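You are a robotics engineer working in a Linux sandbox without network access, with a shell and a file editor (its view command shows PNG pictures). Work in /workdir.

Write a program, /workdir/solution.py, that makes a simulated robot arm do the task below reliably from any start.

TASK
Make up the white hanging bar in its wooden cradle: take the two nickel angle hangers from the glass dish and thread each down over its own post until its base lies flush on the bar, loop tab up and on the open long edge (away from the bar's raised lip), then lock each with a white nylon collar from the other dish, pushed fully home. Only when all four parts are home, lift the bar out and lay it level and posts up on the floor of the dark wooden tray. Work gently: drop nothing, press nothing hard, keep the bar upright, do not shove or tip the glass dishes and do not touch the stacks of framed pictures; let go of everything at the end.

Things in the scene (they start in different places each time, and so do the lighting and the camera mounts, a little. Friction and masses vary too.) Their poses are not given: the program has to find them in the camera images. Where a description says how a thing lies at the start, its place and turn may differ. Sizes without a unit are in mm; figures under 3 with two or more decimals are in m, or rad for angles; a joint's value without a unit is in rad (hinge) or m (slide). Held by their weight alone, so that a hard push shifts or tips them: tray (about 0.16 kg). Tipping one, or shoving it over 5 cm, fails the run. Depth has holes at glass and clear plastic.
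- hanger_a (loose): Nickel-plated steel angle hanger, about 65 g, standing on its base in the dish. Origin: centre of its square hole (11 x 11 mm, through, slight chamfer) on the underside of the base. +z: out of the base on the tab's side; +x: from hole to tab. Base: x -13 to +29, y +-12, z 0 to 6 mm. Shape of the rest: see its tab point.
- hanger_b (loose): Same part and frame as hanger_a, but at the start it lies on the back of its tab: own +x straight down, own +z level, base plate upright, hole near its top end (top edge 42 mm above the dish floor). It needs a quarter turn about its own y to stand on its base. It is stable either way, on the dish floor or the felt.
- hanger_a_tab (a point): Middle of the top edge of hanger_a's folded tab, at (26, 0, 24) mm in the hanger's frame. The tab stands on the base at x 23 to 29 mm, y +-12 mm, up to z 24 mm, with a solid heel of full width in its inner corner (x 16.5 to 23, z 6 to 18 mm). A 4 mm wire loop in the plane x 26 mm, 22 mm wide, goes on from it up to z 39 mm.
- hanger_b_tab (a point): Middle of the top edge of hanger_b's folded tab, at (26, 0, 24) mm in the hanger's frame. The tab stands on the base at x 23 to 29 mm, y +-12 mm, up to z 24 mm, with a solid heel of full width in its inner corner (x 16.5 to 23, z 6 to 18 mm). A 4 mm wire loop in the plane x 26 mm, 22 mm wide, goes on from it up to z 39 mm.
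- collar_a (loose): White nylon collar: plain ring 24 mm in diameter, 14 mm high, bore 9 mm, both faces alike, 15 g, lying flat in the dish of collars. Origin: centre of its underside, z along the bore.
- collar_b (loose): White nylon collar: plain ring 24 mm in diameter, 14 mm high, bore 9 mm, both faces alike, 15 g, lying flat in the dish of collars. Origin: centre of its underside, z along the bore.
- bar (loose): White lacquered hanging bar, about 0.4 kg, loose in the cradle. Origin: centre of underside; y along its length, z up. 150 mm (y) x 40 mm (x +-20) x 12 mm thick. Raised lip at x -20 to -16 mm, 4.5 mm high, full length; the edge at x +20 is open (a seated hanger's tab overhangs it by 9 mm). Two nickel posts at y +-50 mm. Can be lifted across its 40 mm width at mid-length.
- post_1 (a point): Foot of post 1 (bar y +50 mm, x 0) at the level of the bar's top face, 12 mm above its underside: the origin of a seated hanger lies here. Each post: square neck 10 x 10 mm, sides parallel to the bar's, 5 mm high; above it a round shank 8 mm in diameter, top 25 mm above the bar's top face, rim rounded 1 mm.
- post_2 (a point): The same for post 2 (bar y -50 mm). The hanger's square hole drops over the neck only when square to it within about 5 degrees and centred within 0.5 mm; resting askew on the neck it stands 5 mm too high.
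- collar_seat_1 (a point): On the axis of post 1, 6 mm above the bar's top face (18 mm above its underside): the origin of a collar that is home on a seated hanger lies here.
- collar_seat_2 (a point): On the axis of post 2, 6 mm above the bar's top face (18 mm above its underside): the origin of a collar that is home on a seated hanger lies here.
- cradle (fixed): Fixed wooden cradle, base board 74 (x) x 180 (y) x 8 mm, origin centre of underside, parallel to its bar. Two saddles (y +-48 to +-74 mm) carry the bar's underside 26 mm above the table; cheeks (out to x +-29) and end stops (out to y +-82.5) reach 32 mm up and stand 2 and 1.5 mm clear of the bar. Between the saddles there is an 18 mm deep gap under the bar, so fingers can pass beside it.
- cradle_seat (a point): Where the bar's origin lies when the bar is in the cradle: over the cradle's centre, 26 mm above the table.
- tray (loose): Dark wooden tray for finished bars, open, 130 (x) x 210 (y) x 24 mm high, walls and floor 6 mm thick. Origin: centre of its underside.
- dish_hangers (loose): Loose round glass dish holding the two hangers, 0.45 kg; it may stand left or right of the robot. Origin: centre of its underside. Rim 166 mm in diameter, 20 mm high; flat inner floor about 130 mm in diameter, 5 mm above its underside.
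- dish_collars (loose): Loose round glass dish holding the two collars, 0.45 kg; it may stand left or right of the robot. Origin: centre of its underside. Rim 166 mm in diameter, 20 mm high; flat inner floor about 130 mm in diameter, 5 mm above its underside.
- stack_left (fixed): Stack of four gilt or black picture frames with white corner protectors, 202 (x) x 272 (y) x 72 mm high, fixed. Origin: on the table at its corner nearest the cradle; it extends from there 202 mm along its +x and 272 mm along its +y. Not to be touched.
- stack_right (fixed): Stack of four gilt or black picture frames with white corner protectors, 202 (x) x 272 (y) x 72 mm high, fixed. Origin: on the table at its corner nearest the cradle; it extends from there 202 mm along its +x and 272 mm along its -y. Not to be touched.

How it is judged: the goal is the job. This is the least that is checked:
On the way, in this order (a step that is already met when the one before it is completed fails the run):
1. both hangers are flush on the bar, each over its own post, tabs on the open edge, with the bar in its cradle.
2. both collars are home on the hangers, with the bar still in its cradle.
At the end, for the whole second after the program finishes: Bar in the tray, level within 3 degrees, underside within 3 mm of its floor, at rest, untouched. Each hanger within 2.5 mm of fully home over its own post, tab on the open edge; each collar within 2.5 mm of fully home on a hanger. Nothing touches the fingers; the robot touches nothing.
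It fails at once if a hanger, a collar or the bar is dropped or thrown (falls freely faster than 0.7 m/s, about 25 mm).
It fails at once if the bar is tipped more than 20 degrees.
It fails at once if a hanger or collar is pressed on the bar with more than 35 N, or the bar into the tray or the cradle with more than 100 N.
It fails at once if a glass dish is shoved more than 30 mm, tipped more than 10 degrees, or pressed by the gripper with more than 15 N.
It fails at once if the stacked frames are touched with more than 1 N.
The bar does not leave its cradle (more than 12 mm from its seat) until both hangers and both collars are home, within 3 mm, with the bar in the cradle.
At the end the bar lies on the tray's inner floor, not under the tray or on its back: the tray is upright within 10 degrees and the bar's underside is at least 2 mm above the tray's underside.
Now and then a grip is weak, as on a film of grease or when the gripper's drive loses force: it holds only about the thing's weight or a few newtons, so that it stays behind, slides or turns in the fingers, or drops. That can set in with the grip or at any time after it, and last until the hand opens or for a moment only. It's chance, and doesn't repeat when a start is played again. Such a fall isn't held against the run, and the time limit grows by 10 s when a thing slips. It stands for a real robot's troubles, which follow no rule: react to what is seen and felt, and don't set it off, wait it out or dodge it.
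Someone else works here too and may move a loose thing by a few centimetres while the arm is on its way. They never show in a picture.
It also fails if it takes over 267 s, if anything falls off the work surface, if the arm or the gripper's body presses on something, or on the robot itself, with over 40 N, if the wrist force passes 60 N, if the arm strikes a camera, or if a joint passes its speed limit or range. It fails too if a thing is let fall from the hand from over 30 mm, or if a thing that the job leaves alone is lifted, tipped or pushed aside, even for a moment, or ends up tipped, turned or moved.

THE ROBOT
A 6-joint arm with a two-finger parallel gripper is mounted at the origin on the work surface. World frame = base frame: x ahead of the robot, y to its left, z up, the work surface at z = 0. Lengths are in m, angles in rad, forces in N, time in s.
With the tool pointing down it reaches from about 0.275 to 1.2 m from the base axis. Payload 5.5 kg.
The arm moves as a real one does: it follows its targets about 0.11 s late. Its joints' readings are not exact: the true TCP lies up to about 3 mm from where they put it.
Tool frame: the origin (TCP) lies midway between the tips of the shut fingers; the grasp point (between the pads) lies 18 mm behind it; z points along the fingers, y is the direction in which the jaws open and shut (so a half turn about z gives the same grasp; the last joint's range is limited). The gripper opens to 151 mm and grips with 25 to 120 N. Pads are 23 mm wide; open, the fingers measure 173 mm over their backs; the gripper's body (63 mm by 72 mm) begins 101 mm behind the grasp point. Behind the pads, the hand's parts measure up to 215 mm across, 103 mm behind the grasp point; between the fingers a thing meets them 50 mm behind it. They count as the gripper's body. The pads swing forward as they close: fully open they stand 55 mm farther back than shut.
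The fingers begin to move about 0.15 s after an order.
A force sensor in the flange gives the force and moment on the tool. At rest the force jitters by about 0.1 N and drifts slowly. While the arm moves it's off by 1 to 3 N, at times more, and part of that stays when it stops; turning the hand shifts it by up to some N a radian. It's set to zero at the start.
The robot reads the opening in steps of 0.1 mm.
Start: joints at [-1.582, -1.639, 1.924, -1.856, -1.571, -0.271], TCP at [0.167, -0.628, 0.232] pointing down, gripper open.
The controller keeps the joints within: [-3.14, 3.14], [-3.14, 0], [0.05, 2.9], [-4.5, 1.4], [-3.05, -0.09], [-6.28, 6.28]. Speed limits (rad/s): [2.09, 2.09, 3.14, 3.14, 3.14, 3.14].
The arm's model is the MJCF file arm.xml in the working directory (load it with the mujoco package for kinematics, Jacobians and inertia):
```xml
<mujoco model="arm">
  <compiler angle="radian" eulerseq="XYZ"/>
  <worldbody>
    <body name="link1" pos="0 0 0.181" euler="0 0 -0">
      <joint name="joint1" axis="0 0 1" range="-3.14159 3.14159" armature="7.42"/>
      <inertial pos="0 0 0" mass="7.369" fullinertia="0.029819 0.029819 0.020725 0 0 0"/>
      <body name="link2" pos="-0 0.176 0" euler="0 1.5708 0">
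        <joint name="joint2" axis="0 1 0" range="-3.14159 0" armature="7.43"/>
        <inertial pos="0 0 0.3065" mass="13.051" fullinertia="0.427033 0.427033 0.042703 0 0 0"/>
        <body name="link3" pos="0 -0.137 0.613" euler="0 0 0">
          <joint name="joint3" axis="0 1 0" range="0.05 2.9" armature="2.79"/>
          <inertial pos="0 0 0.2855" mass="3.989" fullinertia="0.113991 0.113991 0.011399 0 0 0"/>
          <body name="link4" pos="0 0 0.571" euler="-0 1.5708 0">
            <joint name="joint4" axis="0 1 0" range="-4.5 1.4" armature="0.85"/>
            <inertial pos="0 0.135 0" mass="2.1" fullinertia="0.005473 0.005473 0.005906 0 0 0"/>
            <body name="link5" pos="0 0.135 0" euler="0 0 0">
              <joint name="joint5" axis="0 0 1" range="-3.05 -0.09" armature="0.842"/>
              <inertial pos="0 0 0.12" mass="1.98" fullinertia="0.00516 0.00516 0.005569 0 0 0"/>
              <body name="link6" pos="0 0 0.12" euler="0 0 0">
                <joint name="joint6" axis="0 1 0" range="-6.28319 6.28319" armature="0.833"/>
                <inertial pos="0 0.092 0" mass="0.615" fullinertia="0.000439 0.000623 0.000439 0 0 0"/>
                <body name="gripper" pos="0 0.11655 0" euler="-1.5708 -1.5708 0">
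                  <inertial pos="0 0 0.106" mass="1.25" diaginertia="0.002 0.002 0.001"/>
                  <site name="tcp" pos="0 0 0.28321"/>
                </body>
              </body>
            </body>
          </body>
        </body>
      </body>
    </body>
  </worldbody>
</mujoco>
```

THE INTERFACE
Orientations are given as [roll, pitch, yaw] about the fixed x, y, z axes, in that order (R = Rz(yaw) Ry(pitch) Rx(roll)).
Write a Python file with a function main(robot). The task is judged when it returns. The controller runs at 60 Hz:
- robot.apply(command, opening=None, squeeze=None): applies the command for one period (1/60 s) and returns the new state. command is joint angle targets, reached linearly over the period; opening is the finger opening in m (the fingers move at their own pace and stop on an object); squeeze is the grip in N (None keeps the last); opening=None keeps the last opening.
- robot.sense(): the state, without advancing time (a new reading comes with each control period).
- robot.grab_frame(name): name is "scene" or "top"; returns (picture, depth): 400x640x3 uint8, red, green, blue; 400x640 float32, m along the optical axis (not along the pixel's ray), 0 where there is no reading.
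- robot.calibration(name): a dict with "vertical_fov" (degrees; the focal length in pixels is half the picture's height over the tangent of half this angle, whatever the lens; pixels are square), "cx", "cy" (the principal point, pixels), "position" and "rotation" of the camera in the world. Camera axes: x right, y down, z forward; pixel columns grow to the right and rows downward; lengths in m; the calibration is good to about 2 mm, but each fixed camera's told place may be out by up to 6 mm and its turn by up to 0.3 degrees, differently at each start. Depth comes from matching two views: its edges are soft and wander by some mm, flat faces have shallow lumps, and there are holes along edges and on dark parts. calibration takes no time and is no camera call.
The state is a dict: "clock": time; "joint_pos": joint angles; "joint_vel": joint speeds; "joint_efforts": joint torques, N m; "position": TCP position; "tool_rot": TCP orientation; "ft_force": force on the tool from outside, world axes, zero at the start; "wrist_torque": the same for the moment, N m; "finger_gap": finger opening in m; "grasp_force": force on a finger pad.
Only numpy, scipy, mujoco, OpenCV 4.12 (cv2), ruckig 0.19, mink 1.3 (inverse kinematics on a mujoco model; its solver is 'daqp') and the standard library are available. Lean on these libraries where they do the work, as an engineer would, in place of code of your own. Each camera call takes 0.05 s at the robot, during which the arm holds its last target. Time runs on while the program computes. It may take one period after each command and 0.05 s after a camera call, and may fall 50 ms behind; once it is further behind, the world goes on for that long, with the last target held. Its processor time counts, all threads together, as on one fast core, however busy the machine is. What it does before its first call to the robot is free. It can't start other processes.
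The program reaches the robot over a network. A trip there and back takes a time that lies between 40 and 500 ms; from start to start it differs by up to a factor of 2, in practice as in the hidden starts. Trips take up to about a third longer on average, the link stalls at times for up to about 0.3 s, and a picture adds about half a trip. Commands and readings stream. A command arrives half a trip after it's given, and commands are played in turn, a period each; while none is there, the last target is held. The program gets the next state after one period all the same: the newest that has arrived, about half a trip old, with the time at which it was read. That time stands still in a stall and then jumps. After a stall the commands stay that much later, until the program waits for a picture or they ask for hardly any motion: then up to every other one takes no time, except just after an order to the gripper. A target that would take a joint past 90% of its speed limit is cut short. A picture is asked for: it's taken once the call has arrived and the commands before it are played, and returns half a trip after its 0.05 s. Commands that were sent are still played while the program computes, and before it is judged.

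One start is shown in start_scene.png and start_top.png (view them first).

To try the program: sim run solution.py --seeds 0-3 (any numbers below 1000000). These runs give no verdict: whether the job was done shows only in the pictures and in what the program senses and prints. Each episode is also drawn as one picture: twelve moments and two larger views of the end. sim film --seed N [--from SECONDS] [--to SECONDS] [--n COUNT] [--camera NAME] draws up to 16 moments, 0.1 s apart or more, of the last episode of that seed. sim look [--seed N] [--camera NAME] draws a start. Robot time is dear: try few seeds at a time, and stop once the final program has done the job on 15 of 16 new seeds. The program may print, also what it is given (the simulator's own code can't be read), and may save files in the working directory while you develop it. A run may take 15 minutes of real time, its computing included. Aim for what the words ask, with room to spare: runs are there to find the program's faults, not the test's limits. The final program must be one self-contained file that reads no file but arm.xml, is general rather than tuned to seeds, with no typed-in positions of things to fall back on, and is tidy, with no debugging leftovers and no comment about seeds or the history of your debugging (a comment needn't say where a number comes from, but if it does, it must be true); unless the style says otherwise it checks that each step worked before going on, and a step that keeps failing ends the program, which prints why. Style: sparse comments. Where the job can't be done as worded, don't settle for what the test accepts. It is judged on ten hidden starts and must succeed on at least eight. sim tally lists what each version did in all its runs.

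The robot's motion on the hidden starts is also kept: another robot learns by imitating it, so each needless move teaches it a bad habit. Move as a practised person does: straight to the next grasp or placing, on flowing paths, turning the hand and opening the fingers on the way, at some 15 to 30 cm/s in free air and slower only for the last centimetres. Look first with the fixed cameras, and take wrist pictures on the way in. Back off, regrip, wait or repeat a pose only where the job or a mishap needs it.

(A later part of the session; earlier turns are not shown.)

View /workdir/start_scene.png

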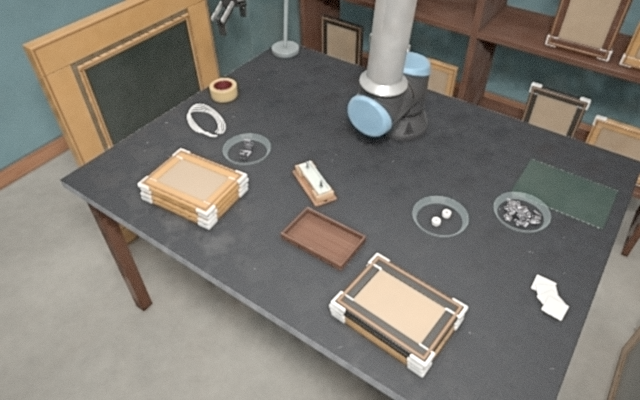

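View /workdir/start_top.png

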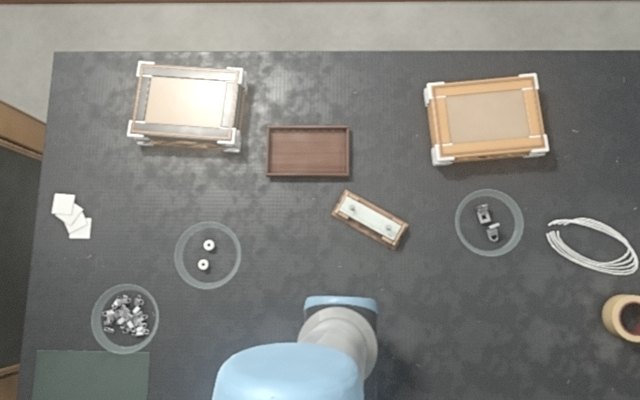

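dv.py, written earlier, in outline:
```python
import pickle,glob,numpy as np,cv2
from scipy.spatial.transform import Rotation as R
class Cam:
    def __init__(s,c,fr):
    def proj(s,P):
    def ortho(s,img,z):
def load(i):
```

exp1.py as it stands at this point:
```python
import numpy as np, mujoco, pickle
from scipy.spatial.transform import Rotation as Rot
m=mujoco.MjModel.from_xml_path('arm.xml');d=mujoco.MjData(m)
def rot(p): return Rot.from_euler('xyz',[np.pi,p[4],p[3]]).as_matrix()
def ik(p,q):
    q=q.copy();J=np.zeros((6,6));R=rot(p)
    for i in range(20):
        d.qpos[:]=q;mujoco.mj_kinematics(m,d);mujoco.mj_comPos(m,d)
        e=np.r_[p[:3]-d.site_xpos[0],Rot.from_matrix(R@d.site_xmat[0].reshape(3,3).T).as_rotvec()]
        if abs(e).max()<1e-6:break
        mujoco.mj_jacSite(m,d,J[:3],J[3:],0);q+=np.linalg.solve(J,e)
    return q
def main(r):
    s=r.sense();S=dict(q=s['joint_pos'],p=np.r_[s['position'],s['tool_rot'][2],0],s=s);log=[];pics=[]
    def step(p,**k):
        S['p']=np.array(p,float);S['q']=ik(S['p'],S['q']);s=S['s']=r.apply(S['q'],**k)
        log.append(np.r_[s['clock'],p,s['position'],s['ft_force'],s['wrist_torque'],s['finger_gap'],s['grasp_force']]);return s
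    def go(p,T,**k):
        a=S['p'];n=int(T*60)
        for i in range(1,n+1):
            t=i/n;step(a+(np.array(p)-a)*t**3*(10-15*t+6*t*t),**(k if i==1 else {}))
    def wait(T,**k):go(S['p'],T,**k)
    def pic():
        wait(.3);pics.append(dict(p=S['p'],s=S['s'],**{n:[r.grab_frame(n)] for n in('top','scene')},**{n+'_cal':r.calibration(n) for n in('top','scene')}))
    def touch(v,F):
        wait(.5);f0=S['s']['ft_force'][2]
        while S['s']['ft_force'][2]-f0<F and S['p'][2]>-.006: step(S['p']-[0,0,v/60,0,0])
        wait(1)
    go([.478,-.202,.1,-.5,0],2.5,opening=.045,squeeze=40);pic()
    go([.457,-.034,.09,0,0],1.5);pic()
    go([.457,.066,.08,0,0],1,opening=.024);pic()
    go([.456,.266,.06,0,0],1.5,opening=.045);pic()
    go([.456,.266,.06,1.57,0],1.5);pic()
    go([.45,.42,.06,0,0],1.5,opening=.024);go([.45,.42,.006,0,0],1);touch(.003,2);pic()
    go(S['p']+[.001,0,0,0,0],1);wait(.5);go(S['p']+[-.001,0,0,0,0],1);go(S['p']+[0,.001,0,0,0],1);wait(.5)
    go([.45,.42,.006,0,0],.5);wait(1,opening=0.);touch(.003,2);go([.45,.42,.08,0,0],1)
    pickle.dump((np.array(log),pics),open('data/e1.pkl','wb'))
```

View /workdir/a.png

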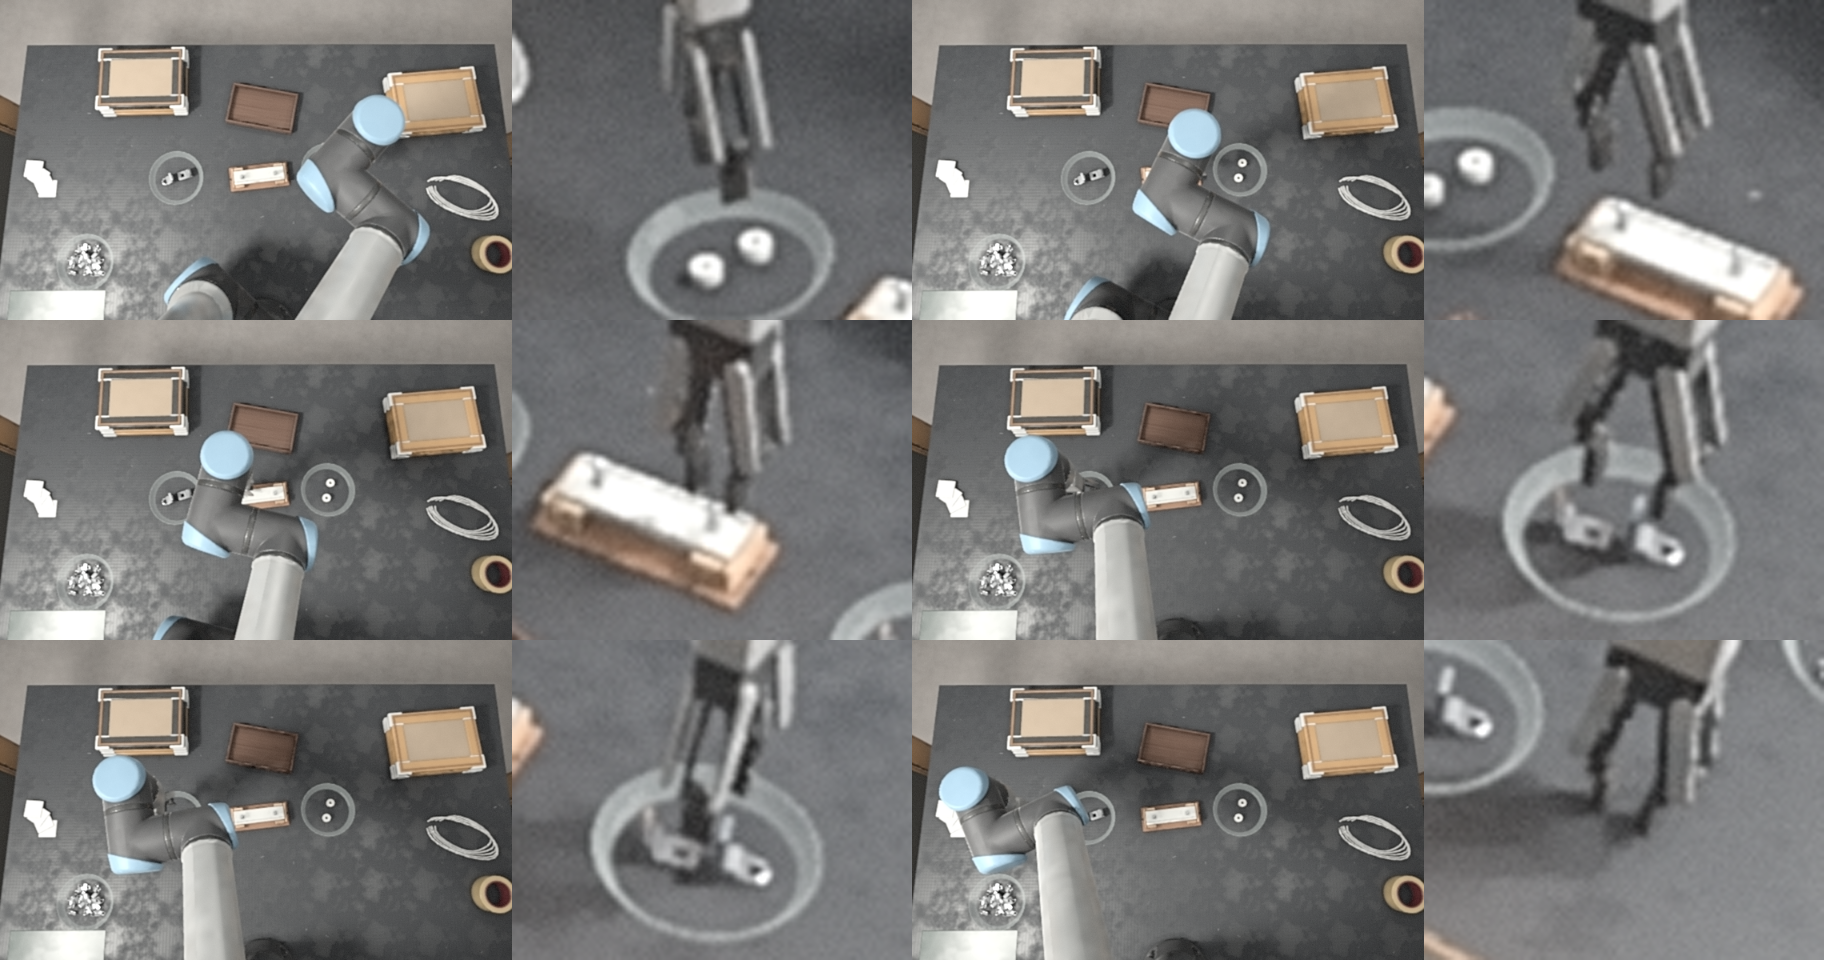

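```bash
cd /workdir; cat > v4.py <<'E'
from dv import *
np.set_printoptions(suppress=True,linewidth=200,precision=2)
acc=[[],[]]
def plane(c):
    P=c.P;m=(c.z>0)&(abs(P[...,2])<.02)&(P[...,0]>.05)&(P[...,0]<.85)&(abs(P[...,1])<.7)
    Q=P[m];x=Q[:,0]-.45;y=Q[:,1];A=np.c_[x*0+1,x,y,x*x,y*y,x*y];k=np.ones(len(Q),bool)
    for i in range(6):
        w=np.linalg.lstsq(A[k],Q[k,2],rcond=None)[0];r=Q[:,2]-A@w;k=abs(r)<2.5*r[k].std()
    return w*1000,round(r[k].std()*1000,2)
for i in range(16):
    t,s=load(i);print(i,*plane(t),*plane(s))
L,pics=pickle.load(open('data/e1.pkl','rb'));o=[]
for d in pics:
    t=Cam(d['top_cal'],d['top']);print(*plane(t))
    P=d['p'][:3]+[0,0,.45];u=t.proj(P)
    b=((t.im[...,2]-t.im[...,0])>25).astype(np.uint8);n,l,st,ce=cv2.connectedComponentsWithStats(b);k=l[int(u[1]),int(u[0])]
    m=cv2.erode((l==k).astype(np.uint8),np.ones((21,21)))>0;z=np.median(t.P[m&(t.z>0)][:,2])
    ray=t.R@np.r_[(ce[k]-t.c)/t.f,1];X=t.p+ray*(z-t.p[2])/ray[2];print('   cap',(X-d['p'][:3])*1000,np.sqrt(st[k,4]/np.pi)*np.median(t.z[m])/t.f)
    o.append(crop(t,P,100,100,4))
cv2.imwrite('a.png',np.vstack([np.hstack(o[:3]),np.hstack(o[3:])])[...,::-1])
E
python v4.py 2>&1 | grep -v WARN
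```

View /workdir/a.png

```text
0 [ 4.55 -0.47  1.37  0.01  0.04 -0.94] 1.66 [ 5.39 -2.92  3.08  0.57  0.37 -0.55] 2.61
1 [-7.93 -1.43  5.06  1.27  0.51 -0.93] 1.79 [-2.72  1.25  3.45 -3.02  0.12 -0.87] 2.48
2 [ 7.99  2.8   0.79  0.2   0.5  -0.32] 1.88 [-6.14 -0.62  5.19 -5.89  0.18  2.01] 2.8
3 [ 1.45 -0.68 -3.46 -0.1  -0.   -2.06] 1.92 [ 0.23  1.57 -1.16  3.14 -2.29 -2.94] 2.71
4 [-8.25 -2.11 -0.03 -2.38  1.41 -0.7 ] 1.93 [ 5.2  -2.03  1.53  0.51  0.07 -1.51] 2.59
5 [-5.54 -0.32  0.4   0.96  0.61  0.32] 1.91 [ 4.67 -2.84 -1.95  0.06  0.91 -0.28] 2.49
6 [ 1.57  0.61 -4.23 -0.73  0.54 -0.66] 1.86 [ 5.7   1.01 -0.75 -3.19 -0.72 -0.91] 2.72
7 [-0.23  3.42 -0.64 -1.78  0.37 -2.4 ] 1.84 [-1.76 -3.75  0.87 -1.77  0.93 -2.66] 2.49
8 [ 4.93  0.01  0.33  1.05  0.32 -0.4 ] 1.87 [-6.04  4.2  -3.51 -5.71 -0.53 -2.07] 2.66
9 [-0.83  0.86 -0.16 -0.97 -0.01 -0.76] 1.94 [-3.67  1.71  3.78  1.39 -0.88  0.16] 2.68
10 [ 2.94 -1.45  3.68  1.26  0.61 -1.82] 1.94 [-0.4   2.27  1.78 -2.11 -0.75  0.75] 2.61
11 [ 0.44 -3.44 -0.99  1.56  0.4  -1.28] 1.94 [ 3.11 -2.46 -0.88  3.13 -0.19 -2.15] 2.72
12 [-2.32  2.54  3.34 -0.16  0.31 -0.6 ] 1.86 [ 6.07  4.86 -3.06 -3.03  0.45 -3.01] 2.59
13 [ 0.27  3.44  0.27  0.27  1.35 -0.48] 1.9 [-4.1   3.68 -1.29 -1.41 -2.02  0.94] 2.67
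14 [ 3.07 -1.19 -0.98  1.03 -0.09 -0.36] 1.9 [ 2.61  0.87  4.85 -4.38  1.02  1.5 ] 2.53
15 [ 1.77 -3.04  2.65  0.54  0.6  -0.68] 1.9 [-5.19  1.01  3.59  0.48  0.6  -0.54] 2.57
[ 4.72  0.07  1.6  -0.73  0.16 -1.31] 2.67
   cap [ -2.89   7.6  455.25] 0.04237449049187778
[ 4.64 -0.26  1.55 -0.01  0.69 -0.88] 2.68
   cap [ -2.54   2.02 455.24] 0.04310375306907731
[ 4.68 -0.38  1.65 -0.3   0.26 -0.71] 2.64
   cap [ -1.93  -0.02 455.61] 0.043371853027746446
[ 4.73  0.1   1.48 -0.23  0.13 -1.39] 2.7
   cap [ -0.52  -5.63 455.82] 0.04368708186168313
[ 4.88 -0.1   1.68 -0.85 -0.24 -0.68] 2.7
   cap [ -0.54  -5.73 455.95] 0.043700324434036306
[ 4.65  0.19  1.72  0.17  0.27 -0.79] 2.7
   cap [  2.02  -8.97 457.23] 0.043956029684682915
```

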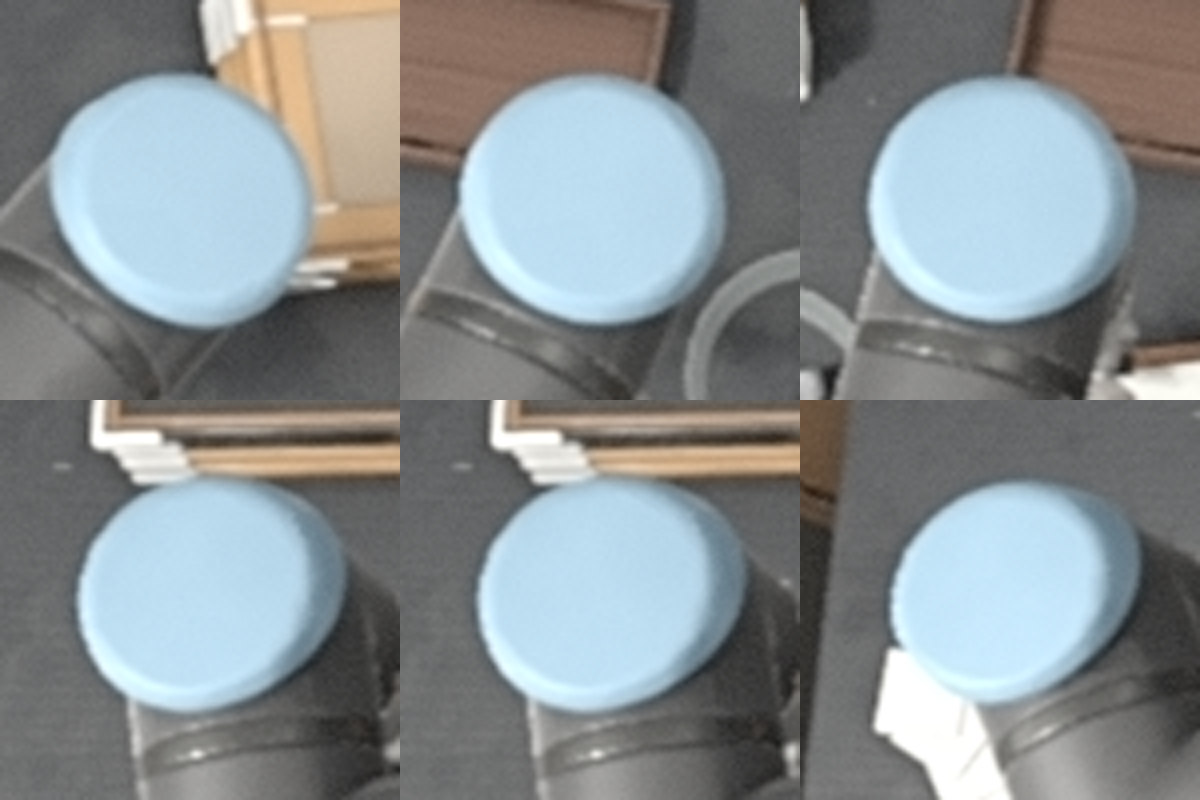

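```bash
cd /workdir; python - <<'E'
s=open('exp1.py').read();i=s.index("    go([.478")
open('exp2.py','w').write(s[:i].replace("for n in('top','scene')","for n in('top',)")+"""    for p in [(.34,-.33,.1),(.52,-.2,.1),(.43,-.06,.1),(.56,.02,.1),(.42,.1,.1),(.52,.22,.1),(.32,.36,.1)]:
        go([*p,-.8,0],1.3,opening=.04);pic()
    pickle.dump((np.array(log),pics),open('data/e2.pkl','wb'))
""")
E
for s in 1 2 4; do sim run exp2.py --seeds $s | head -2; mv data/e2.pkl data/e2_$s.pkl; done
cat > capfit.py <<'E'
from dv import *
import exp1,mujoco
from scipy.optimize import least_squares
from scipy.ndimage import map_coordinates
np.set_printoptions(suppress=True,linewidth=200,precision=2)
def level(c):
    P=c.P;m=(c.z>0)&(abs(P[...,2])<.02)&(P[...,0]>.05)&(P[...,0]<.85)&(abs(P[...,1])<.7)
    Q=P[m];A=np.c_[Q[:,0]*0+1,Q[:,:2]-c.p[:2]];k=np.ones(len(Q),bool)
    for i in range(6):
        w=np.linalg.lstsq(A[k],Q[k,2],rcond=None)[0];r=Q[:,2]-A@w;k=abs(r)<2.5*r[k].std()
    return w
ang=np.arange(48)*np.pi/24;U=np.c_[np.cos(ang),np.sin(ang)]
obs=[]
for si,f in enumerate(['data/e1.pkl']+sorted(glob.glob('data/e2_*'))):
    L,pics=pickle.load(open(f,'rb'));cs=[Cam(d['top_cal'],d['top']) for d in pics];w=np.mean([level(c) for c in cs],0)
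    for d,t in zip(pics,cs):
        t.R=R.from_rotvec([-w[2],w[1],0]).as_matrix()@t.R;t.p=t.p-[0,0,w[0]]
        exp1.d.qpos[:]=d['s']['joint_pos'];mujoco.mj_kinematics(exp1.m,exp1.d);R5=exp1.d.xmat[5].reshape(3,3).copy();o=exp1.d.xpos[6].copy()
        u=t.proj(o+[0,0,.05]);b=t.im[...,2]-t.im[...,0]
        n,l,st,ce=cv2.connectedComponentsWithStats((b>25).astype(np.uint8));k=l[int(u[1]),int(u[0])]
        rr=np.arange(10,55,.25);pts=[]
        for v in U:
            xy=ce[k]+rr[:,None]*v;pr=map_coordinates(b,xy.T[::-1],order=1);j=np.argmax(pr<25);seg=pr[j-12:j+12];fr=np.clip((seg-seg[-3:].mean())/(seg[:3].mean()-seg[-3:].mean()),0,1)
            pts.append(ce[k]+v*(rr[j-12]-.125+fr.sum()*.25))
        vv,uu=np.mgrid[-12:13,-12:13];uu=uu+int(u[0]);vv=vv+int(u[1]);z=t.z[vv,uu]
        drop=-np.median((np.stack([(uu-t.c[0])/t.f*z,(vv-t.c[1])/t.f*z,z],-1)@t.R.T)[...,2][z>0])
        obs.append((si,t,R5,o,(np.array(pts)@U.T).max(0),drop))
print(R5)
def res(x):
    r1,h1,r2,h2,r3,h3,a,b,c=x[:9]/1000;C,S=U.T
    M=np.vstack([np.c_[r*C,-h+0*C,r*S] for r,h in((r1,h1),(r2,h2),(r3,h3-a*C*C-b*S-c*C**4))]);out=[]
    for si,t,R5,o,sup,drop in obs:
        e=x[9+4*si:13+4*si]/1000;q=(M@R5.T+o-t.p-e[:3])@(R.from_rotvec([0,0,e[3]]).as_matrix()@t.R)
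        out.append(np.r_[((q[:,:2]/q[:,2:]*t.f+t.c)@U.T).max(0)-sup,2000*((t.p[2]+e[2])*(1-drop/t.p[2])-o[2]-h1)])
    return np.r_[np.ravel(out),x[9:]/4]
s=least_squares(res,np.r_[37,55,42,50,43,45,15,0,0,np.zeros(16)],loss='soft_l1',f_scale=.3);print(s.x[:9]);print(s.x[9:].reshape(-1,4))
r=s.fun[:-16].reshape(-1,49);print(r[:,:48].std());print(np.c_[r[:,:48]@U/24,r[:,48]/2].T)
E
python capfit.py 2>&1 | grep -v WARN
```

```text
seed 1: ran (13.47 s)
  peaks (forces smoothed over 0.04 s; joint_speed as a share of its limit): {'wrist_N': 2.28, 'joint_speed': 0.32}
seed 2: ran (13.38 s)
  peaks (forces smoothed over 0.04 s; joint_speed as a share of its limit): {'wrist_N': 2.27, 'joint_speed': 0.32}; upsets: ['tray was moved 19 mm at 5.6 s']
seed 4: ran (13.57 s)
  peaks (forces smoothed over 0.04 s; joint_speed as a share of its limit): {'wrist_N': 3.15, 'joint_speed': 0.32}
[[ 0.46  0.    0.89]
 [-0.89  0.    0.46]
 [-0.   -1.    0.  ]]
[37.27 53.2  44.41 42.46 46.63 30.6  -0.14 18.28  2.34]
[[-3.68 -0.87  6.13  3.71]
 [ 3.96 -3.26 -1.42 -0.16]
 [-2.24 -0.7   7.59  0.72]
 [ 3.18 -0.23 -0.89  4.49]]
0.5861029470815384
[[ 0.35 -0.15  0.18  0.05  0.02 -0.09 -0.15  0.4  -0.06  0.06  0.33 -0.32 -0.16  0.    0.   -0.14  0.05  0.29  0.01  0.19  0.07 -0.32  0.16 -0.1   0.32 -0.31  0.31]
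 [-0.1  -0.23 -0.13 -0.22 -0.22  0.24  0.11 -0.04 -0.25  0.23 -0.09 -0.11  0.9   0.09 -0.57 -0.09  0.18  0.02  0.27 -0.3   0.82 -0.09 -0.38  0.23  0.04  0.3  -0.32]
 [ 0.22  0.26  0.31 -0.02  0.21  0.57  0.16  0.21  0.08  0.33  0.38 -0.04 -0.69  0.54 -0.16 -0.58 -0.7   0.01 -0.18 -0.3   0.11  0.06 -0.45 -0.39 -0.3  -0.32 -0.27]]
```

```bash
cd /workdir; python - <<'E'
s=open('capfit.py').read()
s=s.replace("((r1,h1),(r2,h2),(r3,h3-a*C*C-b*S-c*C**4))","((r1,h1-a*S),(r2,h2-b*S),(r3,h3-c*S))").replace("np.r_[37,55,42,50,43,45,15,0,0,","np.r_[37,53,42,48,45,35,2,5,12,")
s+="\nprint(r[:,:48].std(1));print(r[12],r[20])"
open('capfit.py','w').write(s)
E
python capfit.py 2>&1 | grep -v WARN
python - <<'E' 2>&1 | grep -v WARN
from dv import *
np.set_printoptions(suppress=True,linewidth=200,precision=0)
L,pics=pickle.load(open('data/e1.pkl','rb'));d=pics[2];t=Cam(d['top_cal'],d['top']);u=t.proj(d['p'][:3]+[0,0,.45]).astype(int)
print((cv2.blur(t.h,(3,3))[u[1]-30:u[1]+31:5,u[0]-30:u[0]+31:5]-d['p'][2]-.39976)*1000)
E
```

```text
[[ 0.46  0.    0.89]
 [-0.89  0.    0.46]
 [-0.   -1.    0.  ]]
[41.07 53.31 44.36 45.99 46.67 29.58  6.51  5.1  18.77]
[[-3.95 -0.79  6.66  4.04]
 [ 3.72 -3.16 -1.28 -0.02]
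 [-2.56 -0.57  7.89  0.8 ]
 [ 2.96 -0.03 -0.7   4.48]]
0.5299357696298768
[[ 0.23 -0.17  0.19  0.04  0.   -0.25 -0.17  0.39 -0.08  0.03  0.3  -0.44 -0.5  -0.01 -0.04 -0.14  0.03  0.31 -0.   -0.    0.05 -0.32  0.19 -0.11  0.34 -0.39  0.02]
 [ 0.03 -0.21 -0.13 -0.19 -0.19  0.25  0.15 -0.01 -0.27  0.26 -0.16 -0.09  1.02  0.09 -0.57 -0.14  0.2  -0.07  0.29 -0.25  0.85 -0.05 -0.39  0.28  0.    0.35 -0.19]
 [ 0.36  0.39  0.44  0.1   0.33  0.66  0.1   0.16  0.02  0.28  0.33 -0.09 -0.74  0.56 -0.14 -0.56 -0.68  0.03 -0.16 -0.28  0.08  0.03 -0.48 -0.42 -0.33 -0.35 -0.3 ]]
[0.36 0.38 0.3  0.35 0.36 0.39 0.36 0.37 0.34 0.22 0.31 0.5  1.39 0.17 0.5  0.2  0.21 0.37 0.37 0.45 0.97 0.38 0.38 0.27 0.33 0.55 0.27]
[-0.22 -0.19 -0.22 -0.04 -0.02  0.01 -0.15 -0.07 -0.13 -0.09  0.6   1.87  3.62  4.84  3.92  3.4   3.15  3.17  3.06  2.48  1.84  0.57 -0.25 -0.6  -0.48 -0.47 -0.53 -0.33 -0.36 -0.48 -0.41  0.18  1.05
  1.11  1.07  0.8   0.07  0.07  0.2   0.09  0.1  -0.07  0.03 -0.18 -0.25 -0.32 -0.24 -0.16 -1.48] [-0.08 -0.23 -0.44 -0.17  0.22  0.53  0.48  0.85  1.53  2.09  1.93  2.07  1.66  1.66  2.03  2.79  3.96  1.91  0.42 -0.41 -0.53 -0.51 -0.29 -0.32 -0.14 -0.12 -0.11  0.04 -0.09  0.07  0.06 -0.12 -0.05
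  0.15  0.2   0.19 -0.3  -0.16 -0.17  0.    0.    0.07  0.01  0.03  0.2   0.85  0.35  0.09  0.16]
[[-475. -474. -469. -475. -480. -480. -480. -480. -474. -466. -468. -470. -471.]
 [-474. -467. -480. -133.   48.   -7.   52.   50.   47. -194. -476. -469. -473.]
 [-472. -480.   45.   54.   53.   53.   53.   53.   53.   53.  -21. -472. -472.]
 [-470. -257.   54.   54.   53.   54.   53.   53.   53.   54.   54.    1. -429.]
 [-480.   -9.   -5.   54.   54.   54.   54.   53.   54.   53.   53.   53. -480.]
 [-480.   55.   55.   -4.   56.   56.   55.   54.   54.   54.   55.   54.  -13.]
 [-304.   57.   57.   57.   57.   56.   57.   55.   55.   55.   55.   55.   48.]
 [-255.   58.   58.   58.   58.   58.   57.   56.   55.   56.   56.   55.   41.]
 [-480.   57.   58.   58.   57.   57.   58.   57.   56.   56.   57.   53. -135.]
 [-156.   54.   58.   58.   58.   58.   58.   59.   58.   57.   56.   49.   20.]
 [ -32.   41.   55.   59.   -1.   58.   59.   59.   57.   56.   52.   39.   -6.]
 [  32.   38.   45.   54.   57.   59.   59.   57.   54.   48.   38.   24.  -34.]
 [  34.   39.   43.   47.   49.   51.   54.   50.   41.   35.   27.   11. -251.]]
```

```bash
cd /workdir; python - <<'E'
s=open('capfit.py').read()
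s=s.replace("j=np.argmax(pr<25);","j=np.argmax(map_coordinates(b/(t.im[...,2]+40),xy.T[::-1],order=1)<.12);").replace("loss='soft_l1'","loss='cauchy'").replace(";print(r[12],r[20])","")
s+="\ncv2.imwrite('a.png',np.hstack([crop(obs[i][1],obs[i][3]+[0,0,.05],100,100,4) for i in (12,20,14,25)])[...,::-1])"
open('capfit.py','w').write(s)
E
python capfit.py 2>&1 | grep -v WARN
```

View /workdir/a.png

```text
/workdir/capfit.py:23: RuntimeWarning: Mean of empty slice.
  xy=ce[k]+rr[:,None]*v;pr=map_coordinates(b,xy.T[::-1],order=1);j=np.argmax(map_coordinates(b/(t.im[...,2]+40),xy.T[::-1],order=1)<.12);seg=pr[j-12:j+12];fr=np.clip((seg-seg[-3:].mean())/(seg[:3].mean()-seg[-3:].mean()),0,1)
numpy/_core/_methods.py:144: RuntimeWarning: invalid value encountered in divide
  ret = ret.dtype.type(ret / rcount)
/workdir/capfit.py:23: RuntimeWarning: divide by zero encountered in divide
  xy=ce[k]+rr[:,None]*v;pr=map_coordinates(b,xy.T[::-1],order=1);j=np.argmax(map_coordinates(b/(t.im[...,2]+40),xy.T[::-1],order=1)<.12);seg=pr[j-12:j+12];fr=np.clip((seg-seg[-3:].mean())/(seg[:3].mean()-seg[-3:].mean()),0,1)
/workdir/capfit.py:23: RuntimeWarning: invalid value encountered in divide
  xy=ce[k]+rr[:,None]*v;pr=map_coordinates(b,xy.T[::-1],order=1);j=np.argmax(map_coordinates(b/(t.im[...,2]+40),xy.T[::-1],order=1)<.12);seg=pr[j-12:j+12];fr=np.clip((seg-seg[-3:].mean())/(seg[:3].mean()-seg[-3:].mean()),0,1)
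[[ 0.46  0.    0.89]
 [-0.89  0.    0.46]
 [-0.   -1.    0.  ]]
Traceback (most recent call last):
  File "/workdir/capfit.py", line 36, in <module>
    s=least_squares(res,np.r_[37,53,42,48,45,35,2,5,12,np.zeros(16)],loss='cauchy',f_scale=.3);print(s.x[:9]);print(s.x[9:].reshape(-1,4))
ValueError: Residuals are not finite in the initial point.
```

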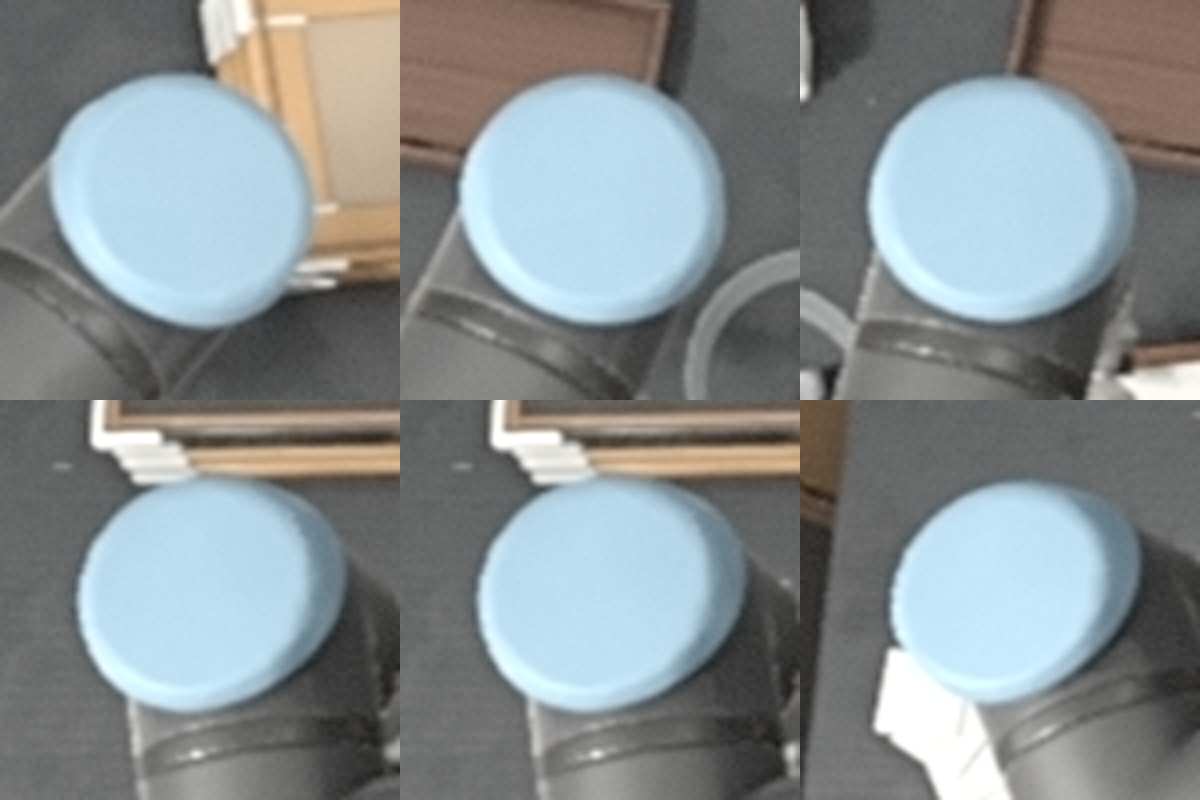

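```bash
cd /workdir; sed -i 's/order=1)<.12)/order=1)<.07)/' capfit.py; python - <<'E' 2>&1 | grep -v WARN
from dv import *
rows=[]
for f in sorted(glob.glob('data/e2_*')):
    L,pics=pickle.load(open(f,'rb'));a=[];b=[]
    for d in pics:
        t=Cam(d['top_cal'],d['top']);c=crop(t,d['p'][:3]+[0,0,.45],110,110,2);a.append(c);b.append(np.repeat(((c[...,2]-c[...,0])/(c[...,2]+40)*700+50)[...,None],3,2))
    rows+=[np.hstack(a),np.hstack(b)]
cv2.imwrite('b.png',np.vstack(rows)[...,::-1])
E
python capfit.py 2>&1 | grep -v WARN | tail -12
```

View /workdir/b.png

```text
 [-0.89  0.    0.46]
 [-0.   -1.    0.  ]]
[41.41 53.79 45.8  49.11 48.63 30.85  2.9   6.11 18.83]
[[-4.2  -0.11  7.41  4.1 ]
 [ 3.32 -2.76 -0.6   0.01]
 [-2.68  0.04  9.44  1.23]
 [ 2.41 -0.35  0.21  5.92]]
0.7612660941320843
[[ 0.94 -0.2   0.39 -0.03 -0.03 -0.39  0.21  1.23 -0.34  0.02  0.19 -0.98 -0.43  0.21  0.19 -0.29  0.16  0.72 -0.08  0.02  0.11 -0.12  0.07  0.06  0.48 -0.65 -0.18]
 [-0.36 -0.69 -0.39 -0.36 -0.36  0.46  0.25 -0.22 -0.54  0.12 -0.07 -0.29  0.97  0.23 -1.17 -0.19  0.32 -0.16  0.21 -0.49  0.1   0.08 -0.55  0.3  -0.02  0.39 -0.42]
 [ 0.22  0.25  0.3  -0.06  0.17  0.46 -0.06 -0.01 -0.14  0.11  0.16 -0.26 -0.91  0.79  0.09 -0.33 -0.45  0.26  0.06 -0.05  0.01 -0.03 -0.55 -0.49 -0.4  -0.42 -0.36]]
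[1.05 0.7  0.6  0.61 0.62 0.7  0.58 0.98 0.68 0.2  0.25 0.91 1.57 0.41 0.94 0.4  0.39 0.76 0.46 0.62 0.55 0.41 0.58 0.3  0.55 0.88 0.56]
```

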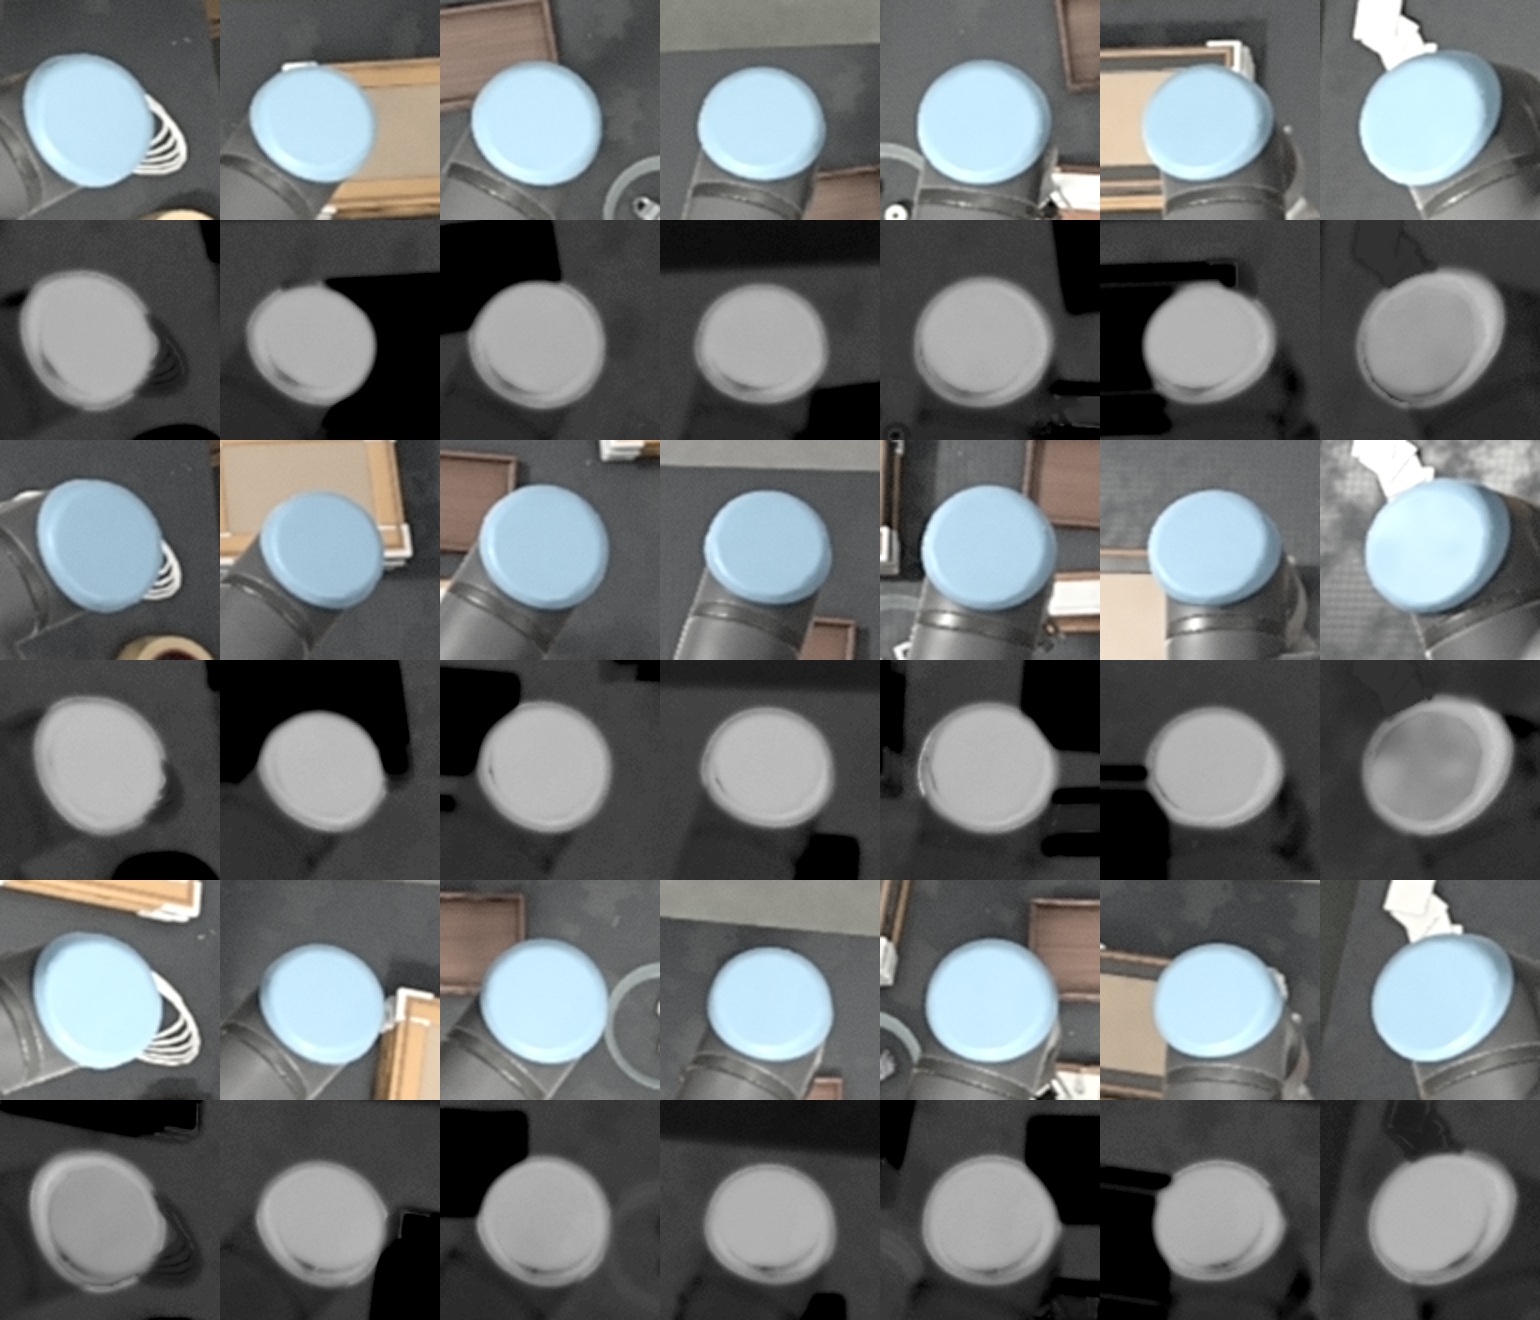

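```bash
cd /workdir; python - <<'E'
s=open('capfit.py').read()
i=s.index("            xy=ce[k]");j=s.index("        vv,uu")
s=s[:i]+"""            xy=ce[k]+rr[:,None]*v;pr=np.array([map_coordinates(t.im[...,c],xy.T[::-1],order=1) for c in range(3)])
            g=gaussian_filter1d(pr,2.5,order=1);gb=gaussian_filter1d(pr[2]-pr[0],4,order=1);j=np.argmax(pr[2]-pr[0]<22);j=j-10+gb[j-10:j+11].argmin()
            w=np.linalg.norm(g,axis=0)*np.exp(-.5*((rr-rr[j]-.5)/2.5)**2);pts.append(ce[k]+v*rr[w.argmax()])
"""+s[j:]
s=s.replace("import map_coordinates","import map_coordinates,gaussian_filter1d")
open('capfit.py','w').write(s)
E
python capfit.py 2>&1 | grep -v WARN | tail -12
```

```text
 [-0.89  0.    0.46]
 [-0.   -1.    0.  ]]
[35.43 55.96 43.92 48.49 47.65 28.86 16.36  8.25 19.41]
[[-4.24 -1.63  0.04  6.66]
 [ 3.97 -6.64  3.49  1.34]
 [-4.89 -0.83 -1.65  1.94]
 [ 3.41 -0.28  5.72  6.31]]
1.2137552291156304
[[  0.19  -0.07  -0.06   0.04   0.1    0.03  -5.69   0.63  -0.06  -0.    -0.11  -0.03   0.21   1.92   0.43  -0.     0.02  -0.5    0.24  -0.42  -4.    -0.46   0.35   0.03   0.15  -0.87   0.01]
 [ -0.47   0.21   0.09   0.45   0.48  -0.09   1.26   0.68  -0.03  -0.08  -0.04   0.51   0.17  -1.9    0.    -0.04   0.16  -0.45   0.05   0.17   1.1   -0.15  -0.2    0.    -0.02   0.32  -0.12]
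 [ -5.4   -0.62  -0.23  -0.05   0.16   1.35  -0.36 -10.02  -8.59  -8.26  -7.5   -7.4   -6.85  -6.47   1.54   0.93   1.27   1.72   1.65   1.42   0.36  -8.52  -8.46  -8.78  -8.23  -8.75  -8.07]]
[0.54 0.24 0.23 0.62 0.64 0.32 4.17 1.06 0.2  0.2  0.22 0.65 0.55 1.97 0.92 0.17 0.23 1.08 0.46 0.52 3.04 0.67 0.4  0.14 0.23 0.84 0.2 ]
```

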